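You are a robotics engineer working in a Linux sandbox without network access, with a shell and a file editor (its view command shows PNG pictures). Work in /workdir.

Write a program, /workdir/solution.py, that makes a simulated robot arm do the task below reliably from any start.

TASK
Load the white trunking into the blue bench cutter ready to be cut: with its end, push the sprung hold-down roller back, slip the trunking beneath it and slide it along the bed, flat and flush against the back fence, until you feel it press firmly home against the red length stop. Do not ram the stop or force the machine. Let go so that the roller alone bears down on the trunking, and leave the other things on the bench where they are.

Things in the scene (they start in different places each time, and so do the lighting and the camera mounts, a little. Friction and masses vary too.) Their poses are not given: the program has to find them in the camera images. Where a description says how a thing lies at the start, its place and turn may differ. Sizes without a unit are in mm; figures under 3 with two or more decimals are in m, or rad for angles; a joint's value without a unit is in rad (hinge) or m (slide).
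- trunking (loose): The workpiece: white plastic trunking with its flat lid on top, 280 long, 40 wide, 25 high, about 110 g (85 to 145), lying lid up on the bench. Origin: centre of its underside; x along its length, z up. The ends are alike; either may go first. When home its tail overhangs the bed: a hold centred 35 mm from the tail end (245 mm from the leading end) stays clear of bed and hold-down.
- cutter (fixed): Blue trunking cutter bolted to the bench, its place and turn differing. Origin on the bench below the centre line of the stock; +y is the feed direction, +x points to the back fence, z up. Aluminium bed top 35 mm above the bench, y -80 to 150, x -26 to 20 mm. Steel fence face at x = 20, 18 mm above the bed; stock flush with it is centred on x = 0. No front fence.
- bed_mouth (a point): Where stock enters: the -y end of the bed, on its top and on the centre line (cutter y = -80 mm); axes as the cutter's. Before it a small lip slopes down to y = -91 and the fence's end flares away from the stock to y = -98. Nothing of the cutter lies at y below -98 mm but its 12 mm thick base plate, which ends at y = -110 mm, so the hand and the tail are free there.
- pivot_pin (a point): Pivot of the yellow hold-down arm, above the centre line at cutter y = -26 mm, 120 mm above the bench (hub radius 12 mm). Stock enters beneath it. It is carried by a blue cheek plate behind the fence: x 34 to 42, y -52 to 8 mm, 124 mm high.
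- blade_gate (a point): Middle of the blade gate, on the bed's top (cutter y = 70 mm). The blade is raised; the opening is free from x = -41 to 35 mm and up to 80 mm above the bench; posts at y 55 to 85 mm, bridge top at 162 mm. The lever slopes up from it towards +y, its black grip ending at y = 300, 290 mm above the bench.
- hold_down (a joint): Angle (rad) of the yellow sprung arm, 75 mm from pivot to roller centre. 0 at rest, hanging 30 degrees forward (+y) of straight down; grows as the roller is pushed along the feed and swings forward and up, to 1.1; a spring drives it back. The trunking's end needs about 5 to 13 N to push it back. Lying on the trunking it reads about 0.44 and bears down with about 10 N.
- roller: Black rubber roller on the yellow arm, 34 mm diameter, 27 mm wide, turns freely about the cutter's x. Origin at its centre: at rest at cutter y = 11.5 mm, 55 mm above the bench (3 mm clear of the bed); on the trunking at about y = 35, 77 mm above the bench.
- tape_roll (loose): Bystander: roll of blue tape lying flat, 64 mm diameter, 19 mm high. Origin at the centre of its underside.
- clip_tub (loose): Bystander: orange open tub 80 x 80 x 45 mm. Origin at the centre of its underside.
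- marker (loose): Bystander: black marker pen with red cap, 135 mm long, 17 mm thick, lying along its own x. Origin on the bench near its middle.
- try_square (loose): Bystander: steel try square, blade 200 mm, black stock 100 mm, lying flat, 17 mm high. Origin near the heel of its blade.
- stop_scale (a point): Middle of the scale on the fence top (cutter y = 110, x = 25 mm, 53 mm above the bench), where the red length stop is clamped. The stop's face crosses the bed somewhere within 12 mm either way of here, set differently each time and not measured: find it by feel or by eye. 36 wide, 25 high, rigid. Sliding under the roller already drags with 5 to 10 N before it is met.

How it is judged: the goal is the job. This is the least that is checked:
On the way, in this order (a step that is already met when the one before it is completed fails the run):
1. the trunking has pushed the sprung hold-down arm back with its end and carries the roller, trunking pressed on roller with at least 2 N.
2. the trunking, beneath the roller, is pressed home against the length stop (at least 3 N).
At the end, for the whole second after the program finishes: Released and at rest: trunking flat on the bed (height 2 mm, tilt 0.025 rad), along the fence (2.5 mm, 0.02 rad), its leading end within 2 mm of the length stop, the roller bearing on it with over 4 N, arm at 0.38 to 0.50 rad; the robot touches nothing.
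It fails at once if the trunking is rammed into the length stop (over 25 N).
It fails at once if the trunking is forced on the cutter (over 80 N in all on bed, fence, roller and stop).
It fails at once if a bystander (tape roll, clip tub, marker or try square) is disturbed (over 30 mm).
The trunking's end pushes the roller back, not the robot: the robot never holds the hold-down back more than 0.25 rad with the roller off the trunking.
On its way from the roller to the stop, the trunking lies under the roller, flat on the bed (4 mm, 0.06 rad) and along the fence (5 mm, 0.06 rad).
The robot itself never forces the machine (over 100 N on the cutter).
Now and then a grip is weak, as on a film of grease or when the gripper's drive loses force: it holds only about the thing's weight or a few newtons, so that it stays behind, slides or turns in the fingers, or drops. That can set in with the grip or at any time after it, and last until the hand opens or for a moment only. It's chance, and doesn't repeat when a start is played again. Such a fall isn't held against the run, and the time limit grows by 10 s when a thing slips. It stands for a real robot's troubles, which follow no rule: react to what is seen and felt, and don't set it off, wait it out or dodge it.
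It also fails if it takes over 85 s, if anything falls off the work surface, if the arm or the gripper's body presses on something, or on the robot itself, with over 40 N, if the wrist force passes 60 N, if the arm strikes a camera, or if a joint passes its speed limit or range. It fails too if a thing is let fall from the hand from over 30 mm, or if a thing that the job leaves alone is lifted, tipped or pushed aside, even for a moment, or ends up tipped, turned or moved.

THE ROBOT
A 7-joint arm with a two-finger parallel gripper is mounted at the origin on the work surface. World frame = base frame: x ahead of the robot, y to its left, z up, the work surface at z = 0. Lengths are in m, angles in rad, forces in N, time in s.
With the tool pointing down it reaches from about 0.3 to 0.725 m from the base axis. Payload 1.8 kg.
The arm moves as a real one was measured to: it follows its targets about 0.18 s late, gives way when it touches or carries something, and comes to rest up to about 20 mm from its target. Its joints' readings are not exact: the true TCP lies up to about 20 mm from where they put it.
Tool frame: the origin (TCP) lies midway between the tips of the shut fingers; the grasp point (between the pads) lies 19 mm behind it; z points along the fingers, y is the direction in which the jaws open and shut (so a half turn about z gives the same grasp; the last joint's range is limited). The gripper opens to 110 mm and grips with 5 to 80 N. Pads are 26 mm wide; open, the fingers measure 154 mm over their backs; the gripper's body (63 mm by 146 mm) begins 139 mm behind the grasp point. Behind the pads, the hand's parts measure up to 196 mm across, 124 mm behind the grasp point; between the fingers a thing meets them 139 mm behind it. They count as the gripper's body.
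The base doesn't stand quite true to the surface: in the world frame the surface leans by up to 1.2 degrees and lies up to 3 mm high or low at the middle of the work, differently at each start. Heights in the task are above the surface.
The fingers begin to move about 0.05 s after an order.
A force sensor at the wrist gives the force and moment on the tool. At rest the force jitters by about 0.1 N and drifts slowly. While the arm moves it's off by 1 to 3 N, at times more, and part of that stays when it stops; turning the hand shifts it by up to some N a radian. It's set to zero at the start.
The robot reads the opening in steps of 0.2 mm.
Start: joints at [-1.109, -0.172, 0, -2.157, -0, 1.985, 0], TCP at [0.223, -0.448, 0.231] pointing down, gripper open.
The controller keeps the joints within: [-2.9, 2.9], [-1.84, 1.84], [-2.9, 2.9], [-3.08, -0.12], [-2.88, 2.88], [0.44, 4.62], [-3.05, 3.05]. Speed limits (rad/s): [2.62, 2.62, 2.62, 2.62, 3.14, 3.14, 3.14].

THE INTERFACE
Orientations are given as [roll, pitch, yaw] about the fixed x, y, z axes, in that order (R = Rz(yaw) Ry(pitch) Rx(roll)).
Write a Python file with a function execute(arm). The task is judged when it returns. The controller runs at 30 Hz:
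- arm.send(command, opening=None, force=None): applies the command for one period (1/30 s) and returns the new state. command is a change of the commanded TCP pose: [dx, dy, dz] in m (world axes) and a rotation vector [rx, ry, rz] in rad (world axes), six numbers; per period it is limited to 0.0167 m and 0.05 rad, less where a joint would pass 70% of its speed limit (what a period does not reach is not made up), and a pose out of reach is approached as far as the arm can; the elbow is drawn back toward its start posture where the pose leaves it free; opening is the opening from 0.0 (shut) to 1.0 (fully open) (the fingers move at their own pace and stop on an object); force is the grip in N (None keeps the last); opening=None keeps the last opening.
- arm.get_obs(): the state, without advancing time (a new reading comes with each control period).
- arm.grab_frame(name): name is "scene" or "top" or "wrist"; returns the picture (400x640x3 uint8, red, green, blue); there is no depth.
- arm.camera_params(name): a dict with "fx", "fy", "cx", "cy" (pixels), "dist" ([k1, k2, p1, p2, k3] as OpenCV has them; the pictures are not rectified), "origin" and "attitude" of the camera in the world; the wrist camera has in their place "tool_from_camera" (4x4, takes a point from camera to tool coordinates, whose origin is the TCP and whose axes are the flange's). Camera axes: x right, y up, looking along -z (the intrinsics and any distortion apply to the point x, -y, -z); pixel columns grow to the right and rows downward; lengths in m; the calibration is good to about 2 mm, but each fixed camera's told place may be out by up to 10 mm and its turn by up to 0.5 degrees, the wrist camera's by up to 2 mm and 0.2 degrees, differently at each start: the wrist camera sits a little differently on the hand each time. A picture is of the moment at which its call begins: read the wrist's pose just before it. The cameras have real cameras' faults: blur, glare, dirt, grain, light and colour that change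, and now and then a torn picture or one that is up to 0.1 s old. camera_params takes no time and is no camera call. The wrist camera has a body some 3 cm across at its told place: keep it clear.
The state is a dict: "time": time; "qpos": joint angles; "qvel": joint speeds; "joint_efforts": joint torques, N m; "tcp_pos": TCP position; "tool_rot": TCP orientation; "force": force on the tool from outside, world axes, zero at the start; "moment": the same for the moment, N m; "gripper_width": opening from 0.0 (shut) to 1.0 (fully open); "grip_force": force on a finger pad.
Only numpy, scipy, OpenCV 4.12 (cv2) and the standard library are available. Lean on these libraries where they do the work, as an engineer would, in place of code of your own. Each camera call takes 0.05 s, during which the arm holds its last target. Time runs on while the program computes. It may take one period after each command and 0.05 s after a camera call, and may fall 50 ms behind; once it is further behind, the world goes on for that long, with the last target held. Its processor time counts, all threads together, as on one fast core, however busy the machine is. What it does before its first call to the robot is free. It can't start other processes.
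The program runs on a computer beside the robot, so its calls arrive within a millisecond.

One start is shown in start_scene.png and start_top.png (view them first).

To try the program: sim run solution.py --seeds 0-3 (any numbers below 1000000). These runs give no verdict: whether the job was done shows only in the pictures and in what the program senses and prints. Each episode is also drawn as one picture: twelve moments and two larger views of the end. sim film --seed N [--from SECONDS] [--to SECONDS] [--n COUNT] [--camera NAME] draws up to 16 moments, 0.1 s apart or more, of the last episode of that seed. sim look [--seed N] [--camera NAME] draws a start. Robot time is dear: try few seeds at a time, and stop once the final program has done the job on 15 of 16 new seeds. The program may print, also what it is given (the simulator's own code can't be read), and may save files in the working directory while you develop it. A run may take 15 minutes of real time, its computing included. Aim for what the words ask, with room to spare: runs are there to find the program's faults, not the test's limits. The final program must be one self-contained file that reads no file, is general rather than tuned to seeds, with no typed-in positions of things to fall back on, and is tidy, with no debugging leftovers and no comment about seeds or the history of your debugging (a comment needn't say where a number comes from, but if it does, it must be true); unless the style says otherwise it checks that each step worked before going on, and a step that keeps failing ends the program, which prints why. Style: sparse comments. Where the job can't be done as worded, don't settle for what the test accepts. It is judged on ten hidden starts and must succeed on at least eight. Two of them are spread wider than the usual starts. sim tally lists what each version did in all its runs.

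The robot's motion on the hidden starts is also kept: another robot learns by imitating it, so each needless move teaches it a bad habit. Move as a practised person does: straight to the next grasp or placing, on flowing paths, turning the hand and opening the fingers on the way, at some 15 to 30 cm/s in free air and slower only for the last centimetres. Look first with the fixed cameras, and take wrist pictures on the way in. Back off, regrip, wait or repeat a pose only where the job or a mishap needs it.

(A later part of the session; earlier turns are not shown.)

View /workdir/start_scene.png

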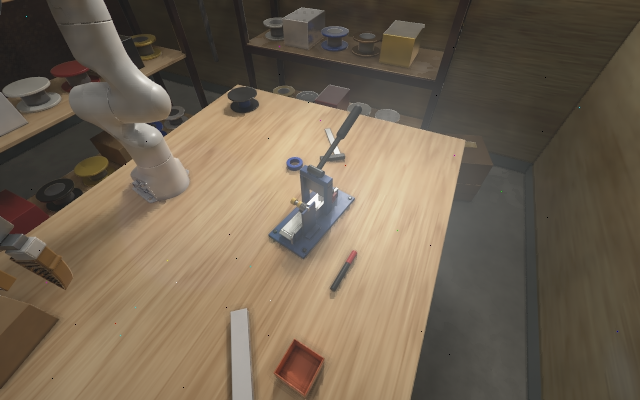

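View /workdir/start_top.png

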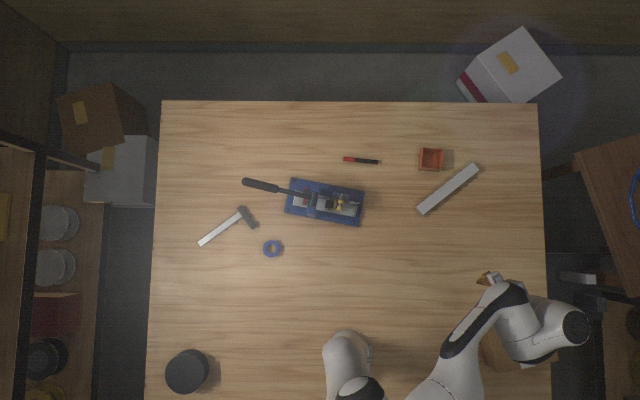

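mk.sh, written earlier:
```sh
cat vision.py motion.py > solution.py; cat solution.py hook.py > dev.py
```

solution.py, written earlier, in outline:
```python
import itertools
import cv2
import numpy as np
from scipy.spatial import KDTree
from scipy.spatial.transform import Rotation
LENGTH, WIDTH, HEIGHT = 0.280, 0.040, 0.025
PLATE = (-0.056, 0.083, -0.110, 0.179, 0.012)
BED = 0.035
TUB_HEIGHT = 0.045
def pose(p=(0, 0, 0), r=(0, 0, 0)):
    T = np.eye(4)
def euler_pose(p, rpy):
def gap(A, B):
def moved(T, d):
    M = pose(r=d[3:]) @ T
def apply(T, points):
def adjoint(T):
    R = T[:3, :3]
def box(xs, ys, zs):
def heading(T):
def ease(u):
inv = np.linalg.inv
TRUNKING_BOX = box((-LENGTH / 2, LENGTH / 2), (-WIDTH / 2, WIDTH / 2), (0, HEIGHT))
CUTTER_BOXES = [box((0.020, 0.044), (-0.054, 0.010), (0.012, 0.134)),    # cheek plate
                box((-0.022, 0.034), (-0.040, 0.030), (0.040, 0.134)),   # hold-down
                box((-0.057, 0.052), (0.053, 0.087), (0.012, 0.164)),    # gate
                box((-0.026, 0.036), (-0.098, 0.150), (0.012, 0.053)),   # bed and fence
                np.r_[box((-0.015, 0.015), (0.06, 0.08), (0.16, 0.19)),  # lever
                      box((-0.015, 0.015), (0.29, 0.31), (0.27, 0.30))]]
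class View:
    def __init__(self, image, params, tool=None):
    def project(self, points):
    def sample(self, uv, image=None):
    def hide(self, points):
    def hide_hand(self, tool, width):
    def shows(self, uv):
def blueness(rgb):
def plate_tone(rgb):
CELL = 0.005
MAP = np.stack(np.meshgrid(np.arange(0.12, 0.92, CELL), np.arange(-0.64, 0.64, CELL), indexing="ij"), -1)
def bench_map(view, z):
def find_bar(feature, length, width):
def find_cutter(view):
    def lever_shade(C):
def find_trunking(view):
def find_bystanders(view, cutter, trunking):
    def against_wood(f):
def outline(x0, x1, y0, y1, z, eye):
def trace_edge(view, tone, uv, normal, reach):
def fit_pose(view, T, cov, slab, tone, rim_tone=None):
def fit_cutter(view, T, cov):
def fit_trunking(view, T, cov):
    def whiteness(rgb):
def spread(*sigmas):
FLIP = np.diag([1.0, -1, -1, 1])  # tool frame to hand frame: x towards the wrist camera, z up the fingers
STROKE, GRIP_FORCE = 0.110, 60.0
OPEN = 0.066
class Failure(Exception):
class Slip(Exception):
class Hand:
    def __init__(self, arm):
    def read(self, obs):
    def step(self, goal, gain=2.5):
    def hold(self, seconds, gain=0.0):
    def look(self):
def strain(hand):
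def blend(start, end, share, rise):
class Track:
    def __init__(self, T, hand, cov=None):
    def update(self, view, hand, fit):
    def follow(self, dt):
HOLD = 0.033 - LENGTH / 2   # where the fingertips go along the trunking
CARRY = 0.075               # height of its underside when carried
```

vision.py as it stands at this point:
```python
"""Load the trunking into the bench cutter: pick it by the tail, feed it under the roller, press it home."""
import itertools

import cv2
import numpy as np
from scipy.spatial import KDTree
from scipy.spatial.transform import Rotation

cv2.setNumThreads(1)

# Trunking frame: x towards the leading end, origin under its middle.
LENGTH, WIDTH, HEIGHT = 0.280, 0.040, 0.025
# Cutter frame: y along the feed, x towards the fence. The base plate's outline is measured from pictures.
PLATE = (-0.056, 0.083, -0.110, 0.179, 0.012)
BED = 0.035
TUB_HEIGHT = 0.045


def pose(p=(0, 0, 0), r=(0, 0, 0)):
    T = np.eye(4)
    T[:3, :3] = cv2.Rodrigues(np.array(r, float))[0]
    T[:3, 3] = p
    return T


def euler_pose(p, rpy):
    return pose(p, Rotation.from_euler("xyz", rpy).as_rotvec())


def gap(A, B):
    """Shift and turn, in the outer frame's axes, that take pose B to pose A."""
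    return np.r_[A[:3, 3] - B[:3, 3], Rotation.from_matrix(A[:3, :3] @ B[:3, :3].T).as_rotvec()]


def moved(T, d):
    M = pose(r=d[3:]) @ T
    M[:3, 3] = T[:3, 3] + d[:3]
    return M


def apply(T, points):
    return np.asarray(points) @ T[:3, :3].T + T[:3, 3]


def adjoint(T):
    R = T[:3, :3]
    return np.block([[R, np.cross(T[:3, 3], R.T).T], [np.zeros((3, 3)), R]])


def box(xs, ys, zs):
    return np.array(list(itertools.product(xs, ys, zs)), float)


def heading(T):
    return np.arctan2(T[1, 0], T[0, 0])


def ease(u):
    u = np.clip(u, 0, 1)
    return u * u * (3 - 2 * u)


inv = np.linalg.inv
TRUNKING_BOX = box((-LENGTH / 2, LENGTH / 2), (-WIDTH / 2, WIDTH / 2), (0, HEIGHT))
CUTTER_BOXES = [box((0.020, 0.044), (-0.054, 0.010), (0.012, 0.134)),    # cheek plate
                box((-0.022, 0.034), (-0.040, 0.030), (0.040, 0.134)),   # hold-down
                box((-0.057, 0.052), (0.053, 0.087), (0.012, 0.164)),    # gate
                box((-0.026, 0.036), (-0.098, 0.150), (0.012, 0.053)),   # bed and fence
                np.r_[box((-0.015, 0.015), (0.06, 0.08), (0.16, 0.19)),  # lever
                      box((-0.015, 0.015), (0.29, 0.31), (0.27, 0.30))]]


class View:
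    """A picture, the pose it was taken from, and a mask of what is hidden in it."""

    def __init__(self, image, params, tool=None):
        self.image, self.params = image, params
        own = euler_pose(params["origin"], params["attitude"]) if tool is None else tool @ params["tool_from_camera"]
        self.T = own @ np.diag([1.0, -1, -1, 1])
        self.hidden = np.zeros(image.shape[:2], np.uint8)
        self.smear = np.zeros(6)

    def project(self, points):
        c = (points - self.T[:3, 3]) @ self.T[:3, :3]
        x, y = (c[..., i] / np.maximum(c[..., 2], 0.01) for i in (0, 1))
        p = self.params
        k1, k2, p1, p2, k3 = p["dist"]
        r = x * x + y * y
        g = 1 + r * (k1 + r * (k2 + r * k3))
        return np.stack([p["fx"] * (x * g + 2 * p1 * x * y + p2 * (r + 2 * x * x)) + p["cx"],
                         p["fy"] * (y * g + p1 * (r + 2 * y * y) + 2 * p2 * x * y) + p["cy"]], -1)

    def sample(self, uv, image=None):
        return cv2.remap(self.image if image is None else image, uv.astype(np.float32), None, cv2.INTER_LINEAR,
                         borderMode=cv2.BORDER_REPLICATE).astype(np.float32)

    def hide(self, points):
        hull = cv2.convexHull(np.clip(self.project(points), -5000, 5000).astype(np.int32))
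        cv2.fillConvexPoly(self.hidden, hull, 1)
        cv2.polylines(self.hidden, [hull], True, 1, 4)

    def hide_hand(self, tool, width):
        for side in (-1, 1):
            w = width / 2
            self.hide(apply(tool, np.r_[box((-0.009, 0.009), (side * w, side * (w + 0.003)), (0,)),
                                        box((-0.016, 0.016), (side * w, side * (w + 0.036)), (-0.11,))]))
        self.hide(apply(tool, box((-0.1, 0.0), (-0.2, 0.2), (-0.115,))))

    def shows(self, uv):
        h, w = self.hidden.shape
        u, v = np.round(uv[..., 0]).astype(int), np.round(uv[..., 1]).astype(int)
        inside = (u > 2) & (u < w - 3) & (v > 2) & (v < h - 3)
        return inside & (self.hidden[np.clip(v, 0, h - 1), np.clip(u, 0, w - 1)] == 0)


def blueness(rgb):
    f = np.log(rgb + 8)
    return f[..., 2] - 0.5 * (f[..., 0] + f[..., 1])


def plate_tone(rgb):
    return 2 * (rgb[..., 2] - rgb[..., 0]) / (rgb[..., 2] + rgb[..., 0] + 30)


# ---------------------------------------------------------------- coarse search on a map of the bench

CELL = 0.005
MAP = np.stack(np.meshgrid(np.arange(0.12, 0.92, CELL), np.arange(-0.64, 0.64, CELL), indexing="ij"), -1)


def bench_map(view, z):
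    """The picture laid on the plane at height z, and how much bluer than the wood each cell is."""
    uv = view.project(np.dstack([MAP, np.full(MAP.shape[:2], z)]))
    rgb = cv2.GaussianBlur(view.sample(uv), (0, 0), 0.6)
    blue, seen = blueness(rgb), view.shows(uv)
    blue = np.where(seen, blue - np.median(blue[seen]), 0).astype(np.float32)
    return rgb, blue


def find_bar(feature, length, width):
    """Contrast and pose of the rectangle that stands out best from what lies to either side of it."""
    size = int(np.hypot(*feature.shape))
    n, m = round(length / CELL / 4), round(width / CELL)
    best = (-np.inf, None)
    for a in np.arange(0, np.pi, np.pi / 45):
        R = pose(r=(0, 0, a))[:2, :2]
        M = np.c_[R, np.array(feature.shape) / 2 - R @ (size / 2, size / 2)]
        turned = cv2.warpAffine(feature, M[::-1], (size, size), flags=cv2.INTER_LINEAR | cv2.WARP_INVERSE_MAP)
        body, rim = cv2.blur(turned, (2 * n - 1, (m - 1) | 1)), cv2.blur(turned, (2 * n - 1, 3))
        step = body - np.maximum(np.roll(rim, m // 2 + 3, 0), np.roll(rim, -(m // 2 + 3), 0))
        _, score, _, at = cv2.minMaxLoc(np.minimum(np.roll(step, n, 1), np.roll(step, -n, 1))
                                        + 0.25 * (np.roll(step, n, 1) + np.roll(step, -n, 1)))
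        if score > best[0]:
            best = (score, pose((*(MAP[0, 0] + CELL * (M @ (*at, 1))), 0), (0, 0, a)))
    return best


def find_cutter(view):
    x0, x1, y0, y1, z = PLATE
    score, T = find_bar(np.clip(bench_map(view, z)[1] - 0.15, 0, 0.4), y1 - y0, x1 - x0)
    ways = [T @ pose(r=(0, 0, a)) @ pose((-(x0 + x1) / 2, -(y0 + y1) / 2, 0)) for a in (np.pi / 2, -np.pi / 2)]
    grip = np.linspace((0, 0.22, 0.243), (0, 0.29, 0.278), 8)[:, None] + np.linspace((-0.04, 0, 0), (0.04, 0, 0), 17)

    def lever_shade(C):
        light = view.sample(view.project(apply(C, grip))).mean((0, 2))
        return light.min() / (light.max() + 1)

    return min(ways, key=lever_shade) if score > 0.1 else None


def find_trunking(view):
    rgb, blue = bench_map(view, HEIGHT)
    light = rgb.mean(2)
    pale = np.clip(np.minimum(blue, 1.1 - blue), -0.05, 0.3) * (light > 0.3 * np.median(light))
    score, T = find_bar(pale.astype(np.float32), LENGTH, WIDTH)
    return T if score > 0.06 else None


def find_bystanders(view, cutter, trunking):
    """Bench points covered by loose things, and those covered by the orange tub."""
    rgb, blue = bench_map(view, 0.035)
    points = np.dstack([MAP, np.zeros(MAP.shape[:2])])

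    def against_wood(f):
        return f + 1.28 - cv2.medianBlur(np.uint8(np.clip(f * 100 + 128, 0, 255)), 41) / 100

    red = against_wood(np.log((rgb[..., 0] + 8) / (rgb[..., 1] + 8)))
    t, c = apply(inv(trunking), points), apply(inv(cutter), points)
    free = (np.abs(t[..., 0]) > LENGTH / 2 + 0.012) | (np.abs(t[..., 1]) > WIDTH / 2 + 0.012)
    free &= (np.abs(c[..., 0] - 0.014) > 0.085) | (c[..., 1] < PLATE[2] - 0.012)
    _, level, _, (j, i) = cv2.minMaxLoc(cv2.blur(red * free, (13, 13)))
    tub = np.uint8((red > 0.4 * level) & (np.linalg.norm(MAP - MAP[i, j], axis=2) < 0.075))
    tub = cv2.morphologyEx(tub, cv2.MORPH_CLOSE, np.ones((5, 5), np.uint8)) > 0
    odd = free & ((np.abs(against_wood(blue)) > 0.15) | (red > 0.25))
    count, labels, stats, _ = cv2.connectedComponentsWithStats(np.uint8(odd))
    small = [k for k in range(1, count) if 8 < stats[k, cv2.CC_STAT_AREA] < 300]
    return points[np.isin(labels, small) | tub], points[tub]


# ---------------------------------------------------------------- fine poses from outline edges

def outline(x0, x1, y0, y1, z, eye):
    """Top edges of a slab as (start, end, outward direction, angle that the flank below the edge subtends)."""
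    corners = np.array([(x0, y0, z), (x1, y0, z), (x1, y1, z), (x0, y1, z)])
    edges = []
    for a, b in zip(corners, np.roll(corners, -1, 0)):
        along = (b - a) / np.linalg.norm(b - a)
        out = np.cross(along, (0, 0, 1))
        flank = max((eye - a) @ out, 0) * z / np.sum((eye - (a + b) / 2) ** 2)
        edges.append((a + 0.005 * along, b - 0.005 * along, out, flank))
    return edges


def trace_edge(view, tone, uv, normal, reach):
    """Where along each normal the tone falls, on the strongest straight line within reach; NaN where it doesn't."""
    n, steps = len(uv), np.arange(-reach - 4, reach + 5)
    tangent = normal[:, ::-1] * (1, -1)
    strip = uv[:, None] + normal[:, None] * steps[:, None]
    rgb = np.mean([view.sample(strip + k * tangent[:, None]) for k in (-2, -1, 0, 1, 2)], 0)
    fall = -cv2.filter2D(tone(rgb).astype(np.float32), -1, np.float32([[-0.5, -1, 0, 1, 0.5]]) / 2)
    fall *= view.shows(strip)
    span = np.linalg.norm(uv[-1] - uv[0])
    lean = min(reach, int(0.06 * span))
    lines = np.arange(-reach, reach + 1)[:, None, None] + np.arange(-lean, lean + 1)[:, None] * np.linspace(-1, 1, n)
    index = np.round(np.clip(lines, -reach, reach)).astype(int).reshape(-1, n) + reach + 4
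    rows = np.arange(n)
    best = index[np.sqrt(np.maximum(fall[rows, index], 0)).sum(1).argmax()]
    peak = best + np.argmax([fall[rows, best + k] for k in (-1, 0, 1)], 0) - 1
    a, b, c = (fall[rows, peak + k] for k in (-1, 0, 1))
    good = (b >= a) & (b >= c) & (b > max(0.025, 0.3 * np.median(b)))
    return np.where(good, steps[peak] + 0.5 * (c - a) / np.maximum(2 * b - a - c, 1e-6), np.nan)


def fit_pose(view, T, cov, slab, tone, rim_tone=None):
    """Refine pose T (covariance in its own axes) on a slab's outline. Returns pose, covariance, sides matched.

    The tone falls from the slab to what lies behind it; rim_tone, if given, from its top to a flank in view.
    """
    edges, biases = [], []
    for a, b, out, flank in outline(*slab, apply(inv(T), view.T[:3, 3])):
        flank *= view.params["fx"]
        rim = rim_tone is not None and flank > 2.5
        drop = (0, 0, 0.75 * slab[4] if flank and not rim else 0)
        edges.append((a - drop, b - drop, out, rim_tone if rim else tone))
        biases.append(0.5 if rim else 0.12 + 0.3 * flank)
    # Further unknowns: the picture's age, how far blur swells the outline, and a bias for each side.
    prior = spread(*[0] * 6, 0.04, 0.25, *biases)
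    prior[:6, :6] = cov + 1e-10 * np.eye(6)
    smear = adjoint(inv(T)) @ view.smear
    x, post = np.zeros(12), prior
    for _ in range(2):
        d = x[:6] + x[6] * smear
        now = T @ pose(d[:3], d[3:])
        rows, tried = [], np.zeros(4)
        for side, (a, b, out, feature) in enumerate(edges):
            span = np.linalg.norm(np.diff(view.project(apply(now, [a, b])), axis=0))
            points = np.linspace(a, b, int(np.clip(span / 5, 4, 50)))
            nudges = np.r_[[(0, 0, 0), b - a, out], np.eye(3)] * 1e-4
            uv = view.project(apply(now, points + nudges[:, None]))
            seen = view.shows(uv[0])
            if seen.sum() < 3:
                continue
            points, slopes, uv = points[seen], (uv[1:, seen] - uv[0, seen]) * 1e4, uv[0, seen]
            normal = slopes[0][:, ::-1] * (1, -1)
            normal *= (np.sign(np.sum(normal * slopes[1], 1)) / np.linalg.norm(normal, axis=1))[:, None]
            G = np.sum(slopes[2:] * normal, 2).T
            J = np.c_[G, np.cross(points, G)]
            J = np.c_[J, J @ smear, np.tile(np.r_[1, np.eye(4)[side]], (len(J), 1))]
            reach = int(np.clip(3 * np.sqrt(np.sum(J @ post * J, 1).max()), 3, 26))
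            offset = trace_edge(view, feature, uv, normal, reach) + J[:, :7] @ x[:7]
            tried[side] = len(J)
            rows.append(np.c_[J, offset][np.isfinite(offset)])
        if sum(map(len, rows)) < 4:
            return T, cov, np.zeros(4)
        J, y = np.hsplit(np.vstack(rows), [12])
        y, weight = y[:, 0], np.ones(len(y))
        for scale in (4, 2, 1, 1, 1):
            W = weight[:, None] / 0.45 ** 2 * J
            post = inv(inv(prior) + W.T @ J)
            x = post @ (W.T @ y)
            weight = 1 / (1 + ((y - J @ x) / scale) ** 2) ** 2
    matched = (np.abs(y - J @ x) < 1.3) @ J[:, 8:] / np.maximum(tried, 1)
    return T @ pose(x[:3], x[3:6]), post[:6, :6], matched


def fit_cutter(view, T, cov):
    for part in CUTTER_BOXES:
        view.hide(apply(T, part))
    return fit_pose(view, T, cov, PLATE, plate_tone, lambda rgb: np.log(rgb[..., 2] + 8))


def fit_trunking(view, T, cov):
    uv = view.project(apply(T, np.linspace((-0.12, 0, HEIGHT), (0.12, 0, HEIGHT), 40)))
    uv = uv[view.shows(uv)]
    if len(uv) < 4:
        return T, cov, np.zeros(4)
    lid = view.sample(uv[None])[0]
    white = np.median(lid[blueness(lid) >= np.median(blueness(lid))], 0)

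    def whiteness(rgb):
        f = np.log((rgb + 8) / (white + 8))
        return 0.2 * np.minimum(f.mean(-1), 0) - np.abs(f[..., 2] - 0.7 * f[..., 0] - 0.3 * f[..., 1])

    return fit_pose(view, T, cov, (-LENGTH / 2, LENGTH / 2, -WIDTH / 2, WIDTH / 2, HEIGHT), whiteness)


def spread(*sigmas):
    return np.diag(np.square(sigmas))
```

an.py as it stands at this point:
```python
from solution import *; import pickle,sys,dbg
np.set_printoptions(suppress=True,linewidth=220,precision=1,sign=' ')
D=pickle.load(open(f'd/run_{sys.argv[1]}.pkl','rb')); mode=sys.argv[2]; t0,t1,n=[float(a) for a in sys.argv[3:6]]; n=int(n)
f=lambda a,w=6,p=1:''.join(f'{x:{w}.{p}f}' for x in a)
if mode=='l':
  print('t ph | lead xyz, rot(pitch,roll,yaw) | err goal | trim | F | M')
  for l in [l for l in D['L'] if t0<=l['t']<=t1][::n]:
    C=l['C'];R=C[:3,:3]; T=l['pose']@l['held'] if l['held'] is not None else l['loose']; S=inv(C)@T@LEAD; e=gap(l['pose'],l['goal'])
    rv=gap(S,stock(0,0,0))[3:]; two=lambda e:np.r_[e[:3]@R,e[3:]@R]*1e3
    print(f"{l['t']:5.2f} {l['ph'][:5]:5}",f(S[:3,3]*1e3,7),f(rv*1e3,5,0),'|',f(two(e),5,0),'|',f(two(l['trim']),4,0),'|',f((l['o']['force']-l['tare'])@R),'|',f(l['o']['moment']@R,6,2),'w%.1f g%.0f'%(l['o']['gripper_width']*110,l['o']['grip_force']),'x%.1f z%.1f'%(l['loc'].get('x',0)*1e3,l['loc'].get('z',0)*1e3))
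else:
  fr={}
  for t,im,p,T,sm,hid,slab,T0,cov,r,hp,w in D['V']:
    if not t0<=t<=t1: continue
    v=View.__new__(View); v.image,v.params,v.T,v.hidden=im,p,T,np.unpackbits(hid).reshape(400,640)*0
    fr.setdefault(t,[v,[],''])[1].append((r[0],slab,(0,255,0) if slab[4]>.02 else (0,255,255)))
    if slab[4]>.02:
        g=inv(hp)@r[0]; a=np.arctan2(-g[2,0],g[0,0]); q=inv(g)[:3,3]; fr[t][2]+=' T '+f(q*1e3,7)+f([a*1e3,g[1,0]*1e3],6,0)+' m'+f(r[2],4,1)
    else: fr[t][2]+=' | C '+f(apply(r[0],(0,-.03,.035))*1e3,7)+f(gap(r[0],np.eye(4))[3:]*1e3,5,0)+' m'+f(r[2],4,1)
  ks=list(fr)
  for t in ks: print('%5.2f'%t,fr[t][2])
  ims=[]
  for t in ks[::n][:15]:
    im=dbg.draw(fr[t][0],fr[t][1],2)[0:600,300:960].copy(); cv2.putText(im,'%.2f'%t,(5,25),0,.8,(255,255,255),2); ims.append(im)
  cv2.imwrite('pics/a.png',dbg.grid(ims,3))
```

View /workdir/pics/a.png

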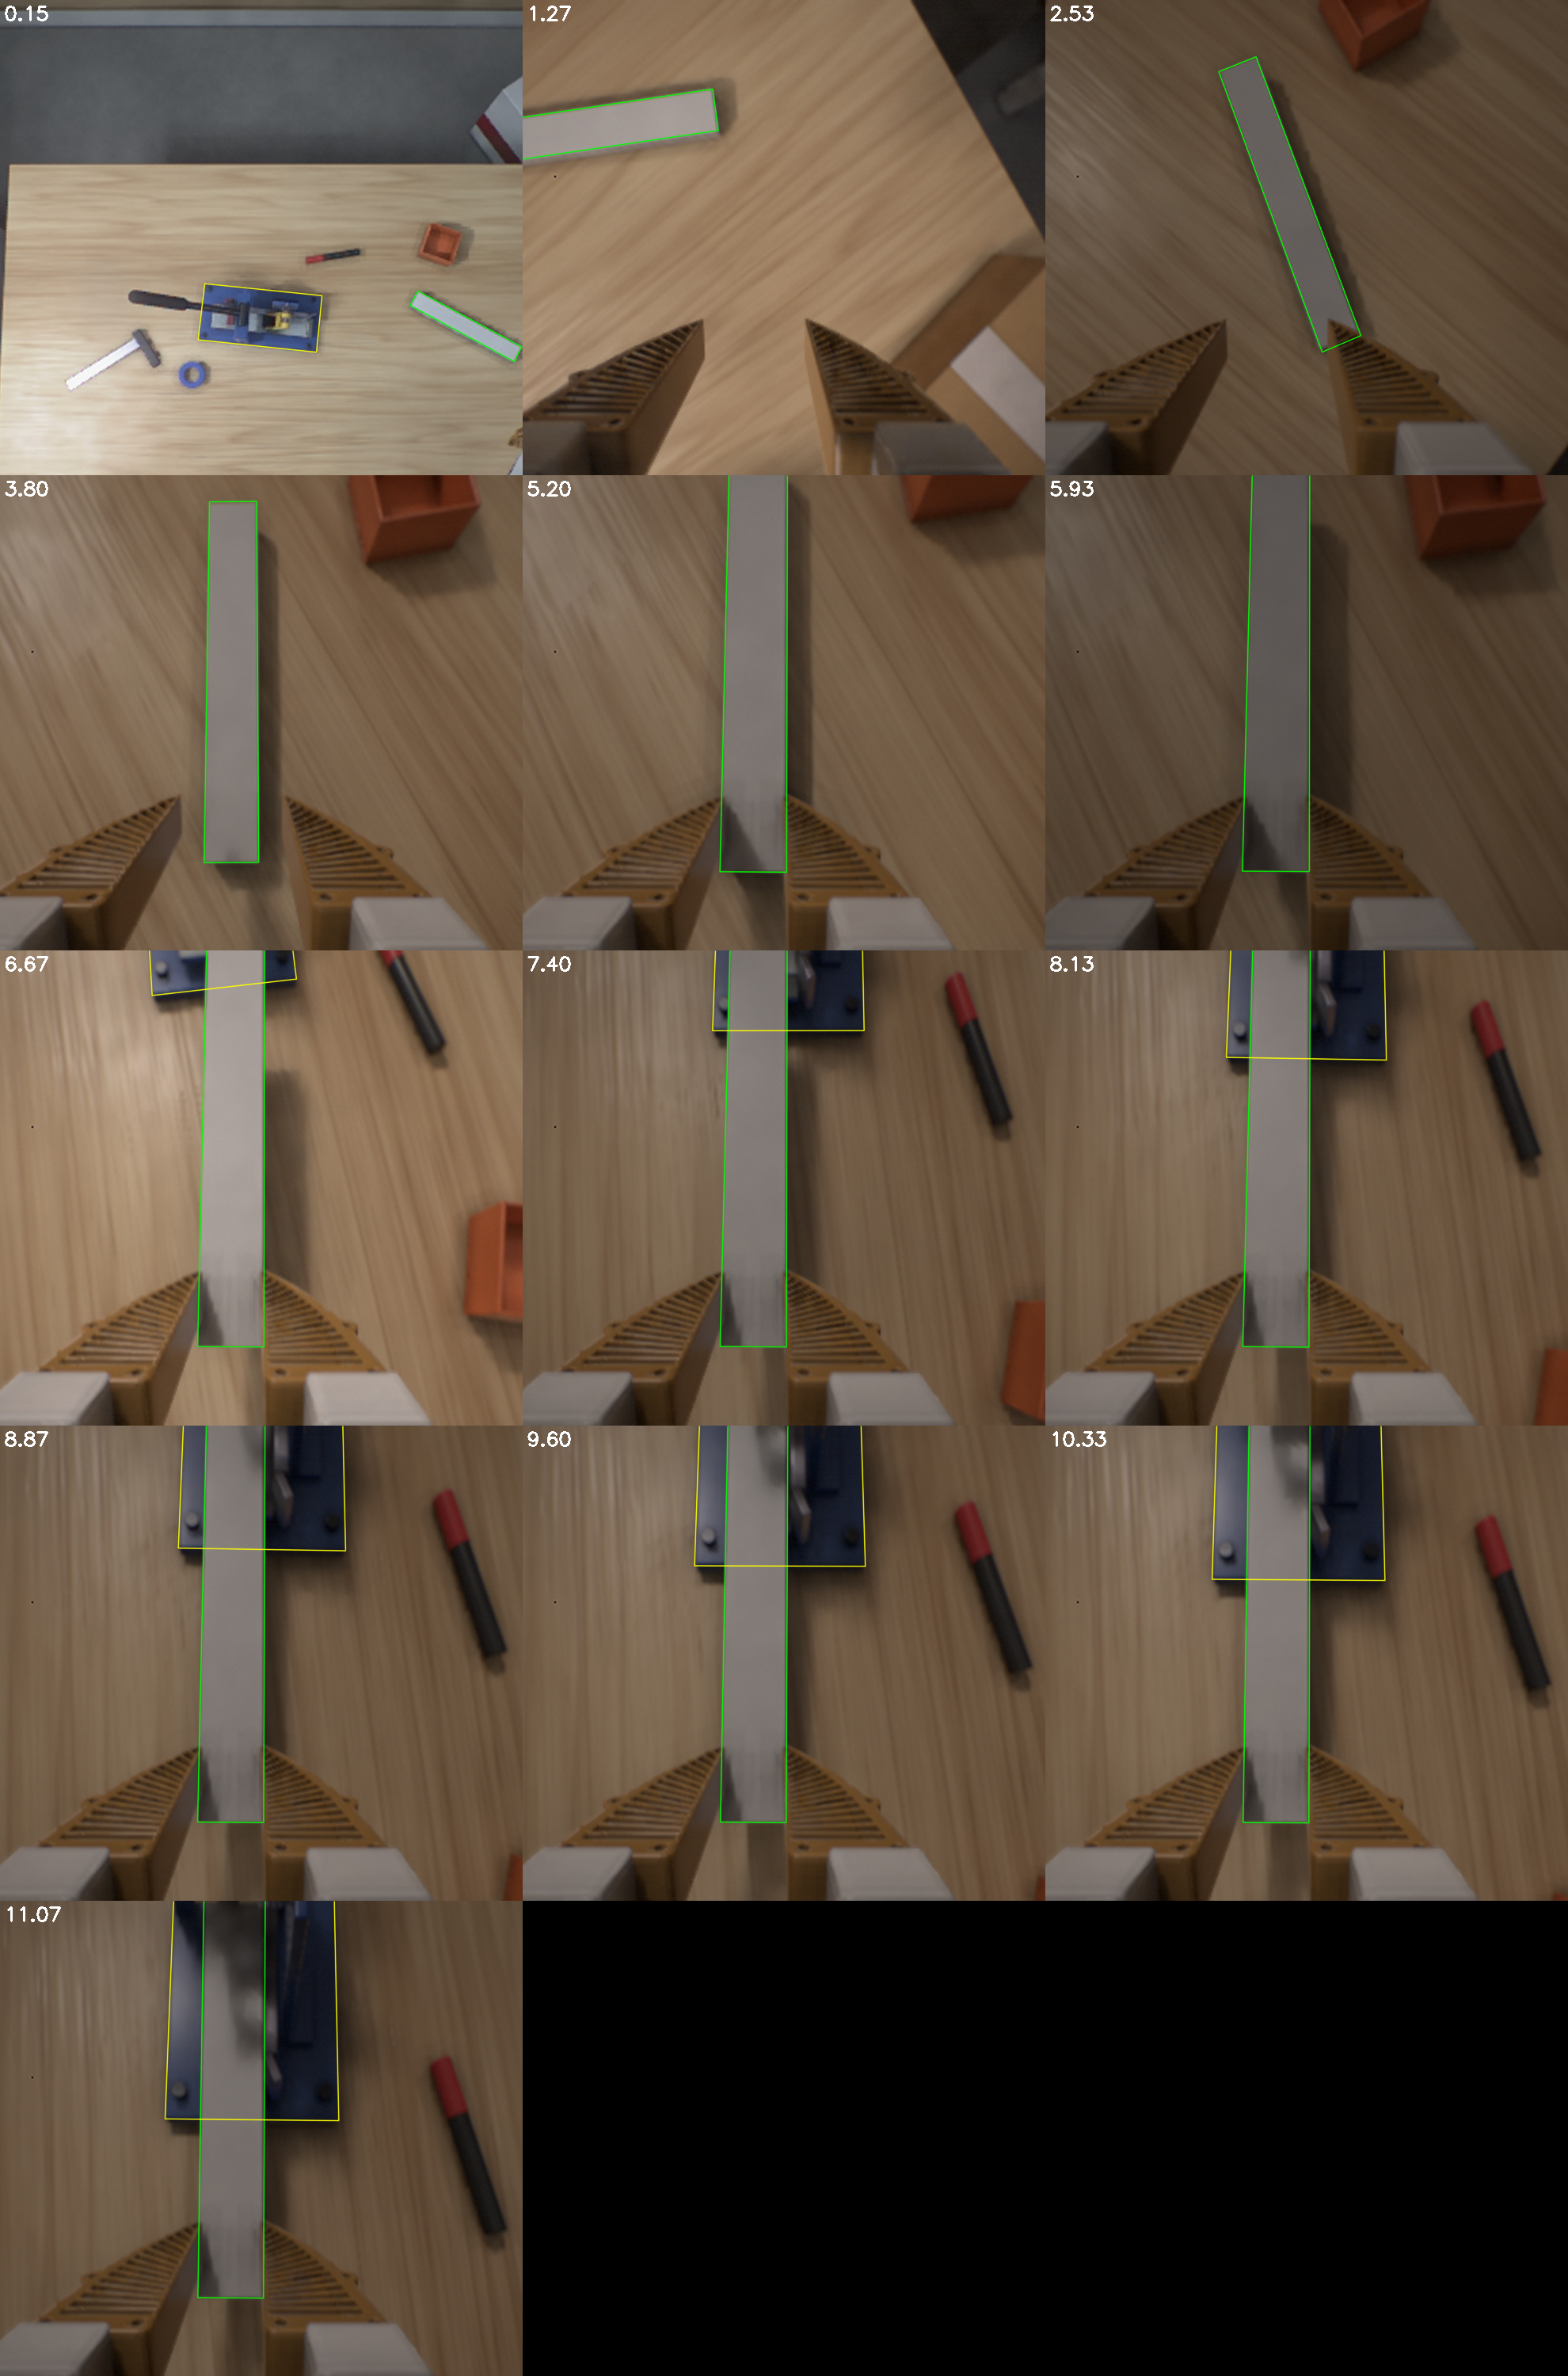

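```bash
cd /workdir; cat > t4.py <<'E'
from solution import *; import pickle,sys
np.set_printoptions(suppress=True,linewidth=220,precision=2)
D=pickle.load(open('d/run_536_579.pkl','rb'))
def edge(p,lo,hi):
    g=np.abs(np.convolve(p,[1,0,-1],'same')); k=lo+g[lo:hi].argmax(); w=g[k-2:k+3]; return (w*np.arange(k-2,k+3)).sum()/w.sum()
for t,im,p,T,sm,hid,slab,T0,cov,r,hp,w in D['V']:
    if slab[4]<.02 or t<4.7: continue
    out=[]
    for row in (12,60,120,185):
        P=im[row-6:row+7].astype(float).mean(0); 
        a,b=edge(P[:,2],268,290),edge(P[:,2],308,326); out+=[a,b-a]
    v=View.__new__(View); v.params,v.T=p,T
    o=[]
    L=v.project(apply(r[0],np.linspace((-.14,.02,.025),(.14,.02,.025),50)))[::-1];R=v.project(apply(r[0],np.linspace((-.14,-.02,.025),(.14,-.02,.025),50)))[::-1]
    for row in (12,60,120,185): a=np.interp(row,L[:,1],L[:,0]); o+=[a,np.interp(row,R[:,1],R[:,0])-a]
    print('%.2f'%t,np.array(out),np.array(o))
    if abs(t-7.4)<.05: 
        print(im[100:112].mean(0)[272:286].T.round()); print(im[100:112].mean(0)[310:324].T.round());print(im[30:42].mean(0)[264:290].T.round())
E
python3 t4.py
```

```bash
cd /workdir; sim film --seed 5 --from 7.5 --to 11.6 --n 12 --camera scene
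```

```text
4.75 [280.    36.19 278.98  37.2  277.7   38.46 276.29  39.9 ] [279.88  36.82 278.88  37.85 277.62  39.14 276.26  40.53]
5.20 [279.82  36.28 278.46  37.42 277.28  38.45 275.68  39.92] [279.57  37.09 278.46  38.09 277.07  39.35 275.57  40.7 ]
5.38 [279.78  36.33 278.45  37.43 277.27  38.46 275.68  39.94] [279.54  37.2  278.42  38.18 277.03  39.42 275.53  40.76]
5.57 [279.8   36.29 278.47  37.42 277.27  38.48 275.68  39.94] [279.51  37.23 278.4   38.22 277.01  39.45 275.5   40.78]
5.75 [280.11  35.71 278.89  36.87 277.36  38.36 275.75  39.83] [279.8   36.77 278.62  37.87 277.15  39.24 275.55  40.73]
5.93 [280.17  35.42 278.95  36.78 277.35  38.3  275.82  39.73] [279.84  36.57 278.65  37.71 277.17  39.14 275.56  40.68]
6.12 [280.12  35.4  278.9   36.74 277.3   38.34 275.85  39.68] [279.83  36.41 278.66  37.58 277.2   39.04 275.62  40.63]
6.30 [279.99  35.51 278.75  36.67 277.32  38.34 275.86  39.69] [279.84  36.3  278.67  37.49 277.2   38.98 275.61  40.59]
6.48 [280.06  35.68 278.95  36.42 277.35  38.35 275.81  39.77] [279.85  36.32 278.68  37.5  277.22  38.97 275.65  40.58]
6.67 [279.93  35.88 279.06  36.32 277.58  38.12 275.97  39.56] [279.67  36.91 278.58  37.92 277.21  39.19 275.73  40.56]
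6.85 [277.1   38.89 278.84  36.85 277.23  38.44 275.84  39.77] [279.89  36.62 278.74  37.7  277.31  39.04 275.75  40.49]
7.03 [280.33  35.61 278.86  36.97 277.6   38.14 275.88  39.75] [280.1   36.44 278.9   37.55 277.4   38.94 275.77  40.44]
7.22 [280.35  34.84 278.9   36.87 277.65  38.02 275.93  39.66] [280.06  36.44 278.87  37.54 277.38  38.92 275.78  40.42]
7.40 [280.37  35.23 279.03  36.71 277.59  38.06 275.89  39.68] [280.14  36.37 278.93  37.49 277.41  38.88 275.76  40.39]
[[121. 123. 128. 131. 130. 129. 129. 132. 134. 134. 133. 133. 132. 132.]
 [102. 103. 109. 113. 112. 112. 117. 125. 126. 126. 126. 125. 125. 124.]
 [ 83.  83.  89.  94.  94.  95. 107. 120. 123. 122. 122. 122. 121. 121.]]
[[129. 129. 129. 130. 130. 117.  72.  57.  57.  58.  57.  56.  55.  55.]
 [122. 122. 122. 122. 122. 110.  65.  46.  46.  47.  46.  44.  43.  43.]
 [117. 118. 118. 118. 118. 106.  61.  37.  34.  36.  35.  33.  32.  32.]]
[[122. 121. 119. 117. 116. 106.  94.  88.  87.  83.  80.  78.  73.  68.  66.  88. 118. 131. 134. 132. 131. 130. 130. 130. 129. 129.]
 [106. 104. 102. 101. 100.  93.  86.  86.  87.  83.  78.  76.  71.  67.  63.  82. 110. 124. 126. 125. 124. 123. 123. 123. 123. 122.]
 [ 90.  89.  86.  86.  85.  82.  86.  93.  97.  91.  85.  81.  77.  73.  70.  82. 106. 120. 122. 122. 120. 120. 119. 119. 118. 118.]]
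7.58 [280.35  35.   278.99  36.77 277.65  38.03 275.89  39.67] [280.11  36.49 278.91  37.57 277.4   38.92 275.77  40.39]
7.77 [280.33  35.03 278.86  36.95 277.58  38.09 275.95  39.63] [280.12  36.55 278.92  37.61 277.42  38.94 275.79  40.38]
7.95 [280.36  35.6  278.91  36.92 277.67  38.08 275.87  39.76] [280.15  36.54 278.94  37.6  277.42  38.93 275.78  40.37]
8.13 [280.38  35.59 278.85  37.02 277.65  38.11 275.93  39.69] [280.14  36.58 278.93  37.63 277.42  38.95 275.78  40.38]
8.32 [280.38  43.48 278.89  37.04 277.63  38.13 275.98  39.65] [280.08  36.72 278.89  37.74 277.39  39.02 275.78  40.41]
8.50 [279.99  44.89 278.29  37.66 277.34  38.45 275.85  39.79] [279.75  37.05 278.63  38.   277.23  39.19 275.71  40.48]
8.68 [279.97  44.75 278.36  37.54 277.32  38.43 275.84  39.79] [279.57  37.24 278.5   38.14 277.15  39.27 275.69  40.5 ]
8.87 [280.05  42.72 278.56  37.33 277.34  38.39 275.84  39.77] [279.54  37.3  278.47  38.18 277.14  39.29 275.69  40.49]
9.05 [279.99  41.9  278.59  37.28 277.29  38.44 275.84  39.77] [279.43  37.46 278.4   38.3  277.1   39.35 275.7   40.49]
9.23 [279.75  41.07 278.62  37.28 277.3   38.43 275.79  39.83] [279.22  37.68 278.23  38.47 277.    39.46 275.66  40.53]
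9.42 [279.46  36.52 278.46  37.47 277.14  38.56 275.8   39.79] [279.    37.87 278.06  38.62 276.88  39.55 275.61  40.56]
9.60 [279.4   36.7  278.37  37.55 277.03  38.68 275.75  39.86] [278.82  38.08 277.92  38.78 276.79  39.66 275.56  40.61]
9.78 [279.3   36.56 278.35  37.41 276.98  38.76 275.55  40.1 ] [278.73  38.16 277.84  38.85 276.72  39.72 275.51  40.65]
9.97 [278.75  36.9  278.11  37.57 276.79  38.82 275.33  40.31] [278.37  38.34 277.54  39.   276.51  39.82 275.4   40.71]
10.15 [278.66  36.95 277.99  37.7  276.76  38.86 275.31  40.33] [278.08  38.52 277.33  39.14 276.4   39.91 275.39  40.74]
10.33 [278.34  37.25 277.82  37.84 276.67  38.93 275.29  40.33] [277.95  38.62 277.23  39.22 276.32  39.96 275.34  40.76]
10.52 [278.21  37.34 277.75  37.93 276.39  39.21 275.32  40.29] [277.82  38.75 277.13  39.32 276.26  40.03 275.31  40.79]
10.70 [278.15  36.94 277.75  37.32 276.27  39.32 275.39  40.18] [277.64  38.91 276.99  39.44 276.18  40.1  275.29  40.82]
10.88 [278.33  37.68 278.06  46.24 276.41  39.13 275.42  40.14] [277.74  38.95 277.08  39.46 276.25  40.1  275.35  40.79]
11.07 [278.18  36.24 278.4   36.81 276.99  38.69 275.55  39.97] [278.05  38.88 277.31  39.39 276.4   40.04 275.4   40.74]
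11.25 [285.35  27.03 278.69  36.31 277.29  38.35 275.61  39.92] [278.17  38.96 277.4   39.45 276.45  40.07 275.41  40.73]
11.43 [269.95  42.38 278.36  36.65 277.31  38.01 275.67  39.86] [278.15  39.08 277.38  39.54 276.43  40.12 275.4   40.74]
11.62 [284.27  28.33 278.26  36.87 277.29  37.88 275.7   39.82] [278.18  39.18 277.41  39.61 276.44  40.15 275.39  40.74]
```

```text
picture: /workdir/pics/part_0_5.png
```

```bash
cd /workdir; python3 - <<'E'
s=open('vision.py').read()
a=s.index('    peak = best +'); b=s.index('def fit_pose')
s=s[:a]+'''    strength = np.max([fall[rows, best + k] for k in (-1, 0, 1)], 0)
    # The tone is not linear in the pixels' mix, so the edge is placed on the colour step itself.
    near = rgb[rows[:, None], best[:, None] + np.arange(-4, 5)]
    mix = np.einsum("nkc,nc->nk", near, near[:, 1:3].sum(1) - near[:, 6:8].sum(1))
    drop = mix[:, :-2] - mix[:, 2:]
    peak = drop[:, 1:6].argmax(1) + 1
    a, b, c = (drop[rows, peak + k] for k in (-1, 0, 1))
    good = (b >= a) & (b >= c) & (strength > max(0.025, 0.3 * np.median(strength)))
    return np.where(good, steps[best] + peak - 3 + 0.5 * (c - a) / np.maximum(2 * b - a - c, 1e-6), np.nan)


'''+s[b:]
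s=s.replace("0.04, 0.25, *biases","0.04, SWELL, *biases").replace("BED = 0.035","BED = 0.035\nSWELL = 0.4")
open('vision.py','w').write(s)
E
sh mk.sh; cat > t5.py <<'E'
import solution as S_; from solution import *; import pickle,sys
np.set_printoptions(suppress=True,linewidth=220,precision=1)
D=pickle.load(open(f'd/run_{sys.argv[1]}.pkl','rb'))
f=lambda a,w=6,p=1:''.join(f'{x:{w}.{p}f}' for x in a)
for want in (.025,.012):
 for t,im,p,T,sm,hid,slab,T0,cov,r,hp,w in D['V']:
    if slab[4]!=want or t<1.5 or sum(r[2]>.5)<3 or (want>.02 and t>7.5): continue
    v=View.__new__(View); v.image,v.params,v.T,v.hidden,v.smear=im,p,T,np.unpackbits(hid).reshape(400,640),sm*0
    o=''
    for sw in (.01,1):
        S_.SWELL=sw
        if want>.02: X,c,m=fit_trunking(v,r[0],spread(.005,.005,.01,.01,.04,.02)); o+=f(apply(X,(-.107,0,0))*1e3,7)+f([X[2,0]*1e3],5,0)+f(m,4)+' |'
        else: X,c,m=fit_cutter(v,r[0],spread(.005,.005,.01,.04,.04,.02)); o+=f(apply(X,(0,-.06,.035))*1e3,7)+f(gap(X,np.eye(4))[3:]*1e3,5,0)+f(m,4)+' |'
    print('%5.2f'%t,o)
E
python3 t5.py 536_579
```

```text
 1.58   482.5 -499.2   -6.9    5 0.0 0.0 0.0 0.0 |  482.5 -499.2   -6.9    5 0.0 0.0 0.0 0.0 |
 1.90   481.7 -499.5   -7.8    7 0.0 0.0 0.0 0.0 |  481.7 -499.5   -7.8    7 0.0 0.0 0.0 0.0 |
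 2.22   481.0 -499.0   -8.5    3 0.0 0.0 0.0 0.0 |  481.0 -499.0   -8.5    3 0.0 0.0 0.0 0.0 |
 2.53   478.5 -500.9   -5.1   -1 0.0 0.0 0.0 0.0 |  478.5 -500.9   -5.1   -1 0.0 0.0 0.0 0.0 |
 2.85   480.0 -497.9   -8.7  -16 0.0 0.0 0.0 0.0 |  480.0 -497.9   -8.7  -16 0.0 0.0 0.0 0.0 |
 3.17   479.4 -497.4   -7.2  -25 0.0 0.0 0.0 0.0 |  479.4 -497.4   -7.2  -25 0.0 0.0 0.0 0.0 |
 3.48   479.1 -496.8   -7.6  -25 0.0 0.0 0.0 0.0 |  479.1 -496.8   -7.6  -25 0.0 0.0 0.0 0.0 |
 3.80   479.6 -496.4   -9.4  -27 0.0 0.0 0.0 0.0 |  479.6 -496.4   -9.4  -27 0.0 0.0 0.0 0.0 |
 4.12   479.7 -494.8   -6.6  -23 0.0 0.0 0.0 0.0 |  479.7 -494.8   -6.6  -23 0.0 0.0 0.0 0.0 |
 4.43   479.7 -494.6   -2.0  -19 0.0 0.0 0.0 0.0 |  479.7 -494.6   -2.0  -19 0.0 0.0 0.0 0.0 |
 4.75   480.0 -494.3   -0.4  -18 0.0 0.0 0.0 0.0 |  480.0 -494.3   -0.4  -18 0.0 0.0 0.0 0.0 |
 5.20   479.8 -493.6    0.0  -14 0.0 0.0 0.0 0.0 |  479.8 -493.6    0.0  -14 0.0 0.0 0.0 0.0 |
 5.38   479.8 -493.8    0.3  -12 0.0 0.0 0.0 0.0 |  479.8 -493.8    0.3  -12 0.0 0.0 0.0 0.0 |
 5.57   479.9 -493.7    0.5  -12 0.0 0.0 0.0 0.0 |  479.9 -493.7    0.5  -12 0.0 0.0 0.0 0.0 |
 5.75   481.5 -496.4    6.9  -30 0.0 0.0 0.0 0.0 |  481.5 -496.4    6.9  -30 0.0 0.0 0.0 0.0 |
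 5.93   488.9 -491.0   26.4  -40 0.0 0.0 0.0 0.0 |  488.9 -491.0   26.4  -40 0.0 0.0 0.0 0.0 |
 6.12   497.4 -460.7   48.2  -36 0.0 0.0 0.0 0.0 |  497.4 -460.7   48.2  -36 0.0 0.0 0.0 0.0 |
 6.30   503.3 -413.8   59.9  -30 0.0 0.0 0.0 0.0 |  503.3 -413.8   59.9  -30 0.0 0.0 0.0 0.0 |
 6.48   503.4 -360.9   61.5  -13 0.0 0.0 0.0 0.0 |  503.4 -360.9   61.5  -13 0.0 0.0 0.0 0.0 |
 6.67   505.0 -314.8   59.7   13 0.0 0.0 0.0 0.0 |  505.0 -314.8   59.7   13 0.0 0.0 0.0 0.0 |
 6.85   506.2 -279.0   59.5    5 0.0 0.0 0.0 0.0 |  506.2 -279.0   59.5    5 0.0 0.0 0.0 0.0 |
 7.03   505.3 -260.8   63.1   -6 0.0 0.0 0.0 0.0 |  505.3 -260.8   63.1   -6 0.0 0.0 0.0 0.0 |
 7.22   502.0 -261.2   64.3  -16 0.0 0.0 0.0 0.0 |  502.0 -261.2   64.3  -16 0.0 0.0 0.0 0.0 |
 7.40   499.1 -264.2   61.5  -27 0.0 0.0 0.0 0.0 |  499.1 -264.2   61.5  -27 0.0 0.0 0.0 0.0 |
 1.58   528.7    4.5   21.1   -8    9  -96 1.0 1.0 0.0 1.0 |  530.3    8.7   17.8   -9   11  -96 1.0 1.0 0.0 1.0 |
 1.90   528.9    5.1   18.5  -26    8  -95 1.0 1.0 0.0 1.0 |  530.1    8.8   15.4  -29    8  -96 1.0 1.0 0.0 1.0 |
 6.67   532.3    6.5   22.4  -20   -3  -96 1.0 0.0 0.0 1.0 |  532.3    6.5   22.4  -20   -3  -96 1.0 0.0 0.0 1.0 |
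 6.85   533.8    5.5   25.7  -15   -2  -99 1.0 1.0 0.0 1.0 |  533.9    6.5   24.7  -16   -1  -98 1.0 1.0 0.0 1.0 |
 7.03   534.6    5.4   26.9   -4    3  -95 1.0 1.0 0.0 1.0 |  534.4    5.8   26.5   -9    1  -96 1.0 1.0 0.0 1.0 |
 7.22   534.2    5.5   27.0  -24    1  -95 1.0 1.0 0.0 1.0 |  534.2    6.1   26.4  -24    2  -95 1.0 1.0 0.0 1.0 |
 7.40   533.9    5.5   27.2  -23   -3  -98 1.0 1.0 0.0 1.0 |  533.9    6.2   26.5  -23   -3  -99 1.0 1.0 0.0 1.0 |
 7.58   534.0    5.8   27.1  -22    2  -97 1.0 1.0 0.0 1.0 |  534.1    6.2   26.7  -20    4  -97 1.0 1.0 0.0 1.0 |
 7.77   534.2    6.1   27.3  -21   -0  -99 1.0 1.0 0.0 1.0 |  534.2    6.5   26.9  -21    0  -99 1.0 1.0 0.0 1.0 |
 7.95   534.6    6.2   27.9  -18    6  -97 1.0 1.0 0.0 1.0 |  534.5    6.7   27.4  -19    5  -97 1.0 1.0 0.0 1.0 |
 8.13   534.9    6.2   28.1  -11    6  -93 1.0 1.0 0.0 1.0 |  534.8    6.6   27.8  -11    5  -93 1.0 1.0 0.0 1.0 |
 8.32   535.0    6.9   29.0  -15    5  -91 1.0 1.0 0.0 1.0 |  535.2    7.2   28.6  -16    8  -90 1.0 1.0 0.0 1.0 |
 8.50   535.6    7.3   29.2  -12   12  -90 1.0 1.0 0.0 1.0 |  535.8    7.6   28.8  -12   14  -90 1.0 1.0 0.0 1.0 |
 8.68   535.6    7.5   29.1    3    8  -90 1.0 1.0 0.0 1.0 |  535.7    7.7   28.9    3    8  -90 1.0 1.0 0.0 1.0 |
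 8.87   535.7    7.5   29.0   -4    8  -87 1.0 1.0 0.0 1.0 |  535.7    7.7   28.7   -5    8  -87 1.0 1.0 0.0 1.0 |
 9.05   535.7    7.9   28.7    0    8  -88 1.0 1.0 0.0 1.0 |  535.7    8.0   28.7    0    8  -88 1.0 1.0 0.0 1.0 |
 9.23   536.2    8.2   28.3    3    9  -85 1.0 1.0 0.0 1.0 |  536.2    8.1   28.4    4    9  -86 1.0 1.0 0.0 1.0 |
 9.42   536.4    8.5   28.3    1   11  -88 1.0 1.0 0.0 1.0 |  536.4    8.3   28.6    1   11  -88 1.0 1.0 0.0 1.0 |
 9.60   537.1   10.1   28.5   -4   10  -91 1.0 1.0 0.0 1.0 |  536.9    9.7   29.0   -4   10  -91 1.0 1.0 0.0 1.0 |
 9.78   536.8    9.0   28.1   -5    7  -90 1.0 1.0 0.0 1.0 |  536.6    8.8   28.4   -5    5  -90 1.0 1.0 0.0 1.0 |
 9.97   536.7    9.1   28.0  -10    4  -91 1.0 1.0 0.0 1.0 |  536.7    8.8   28.5  -10    5  -90 1.0 1.0 0.0 1.0 |
10.15   537.0    9.4   28.4  -19   10  -93 1.0 1.0 0.0 1.0 |  536.9    9.0   28.9  -18   10  -93 1.0 1.0 0.0 1.0 |
10.33   537.0    9.7   28.4  -19    6  -94 1.0 1.0 0.0 1.0 |  536.9    9.3   29.0  -18    5  -94 1.0 1.0 0.0 1.0 |
10.52   537.0   11.3   28.3  -34   -5  -98 1.0 1.0 0.0 1.0 |  536.9   10.8   29.3  -28   -6  -96 1.0 1.0 0.0 1.0 |
10.70   537.5   11.6   29.2  -34   -5  -98 1.0 1.0 0.0 1.0 |  537.3   11.1   29.9  -33   -6  -98 1.0 1.0 0.0 1.0 |
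10.88   537.1    9.8   29.6  -26  -12  -97 1.0 1.0 0.0 1.0 |  537.2    9.7   29.8  -26  -10  -97 1.0 1.0 0.0 1.0 |
11.07   537.6    9.8   30.1  -32  -11 -100 1.0 1.0 0.0 1.0 |  537.6    9.6   30.4  -31  -11 -100 1.0 1.0 0.0 1.0 |
11.25   537.7   10.0   30.5  -30  -17 -100 1.0 1.0 0.0 1.0 |  537.7    9.7   31.0  -30  -16 -100 1.0 1.0 0.0 1.0 |
11.43   537.8   10.1   30.7  -30  -19 -100 1.0 1.0 0.0 1.0 |  537.8    9.9   31.1  -29  -18 -100 1.0 1.0 0.0 1.0 |
```

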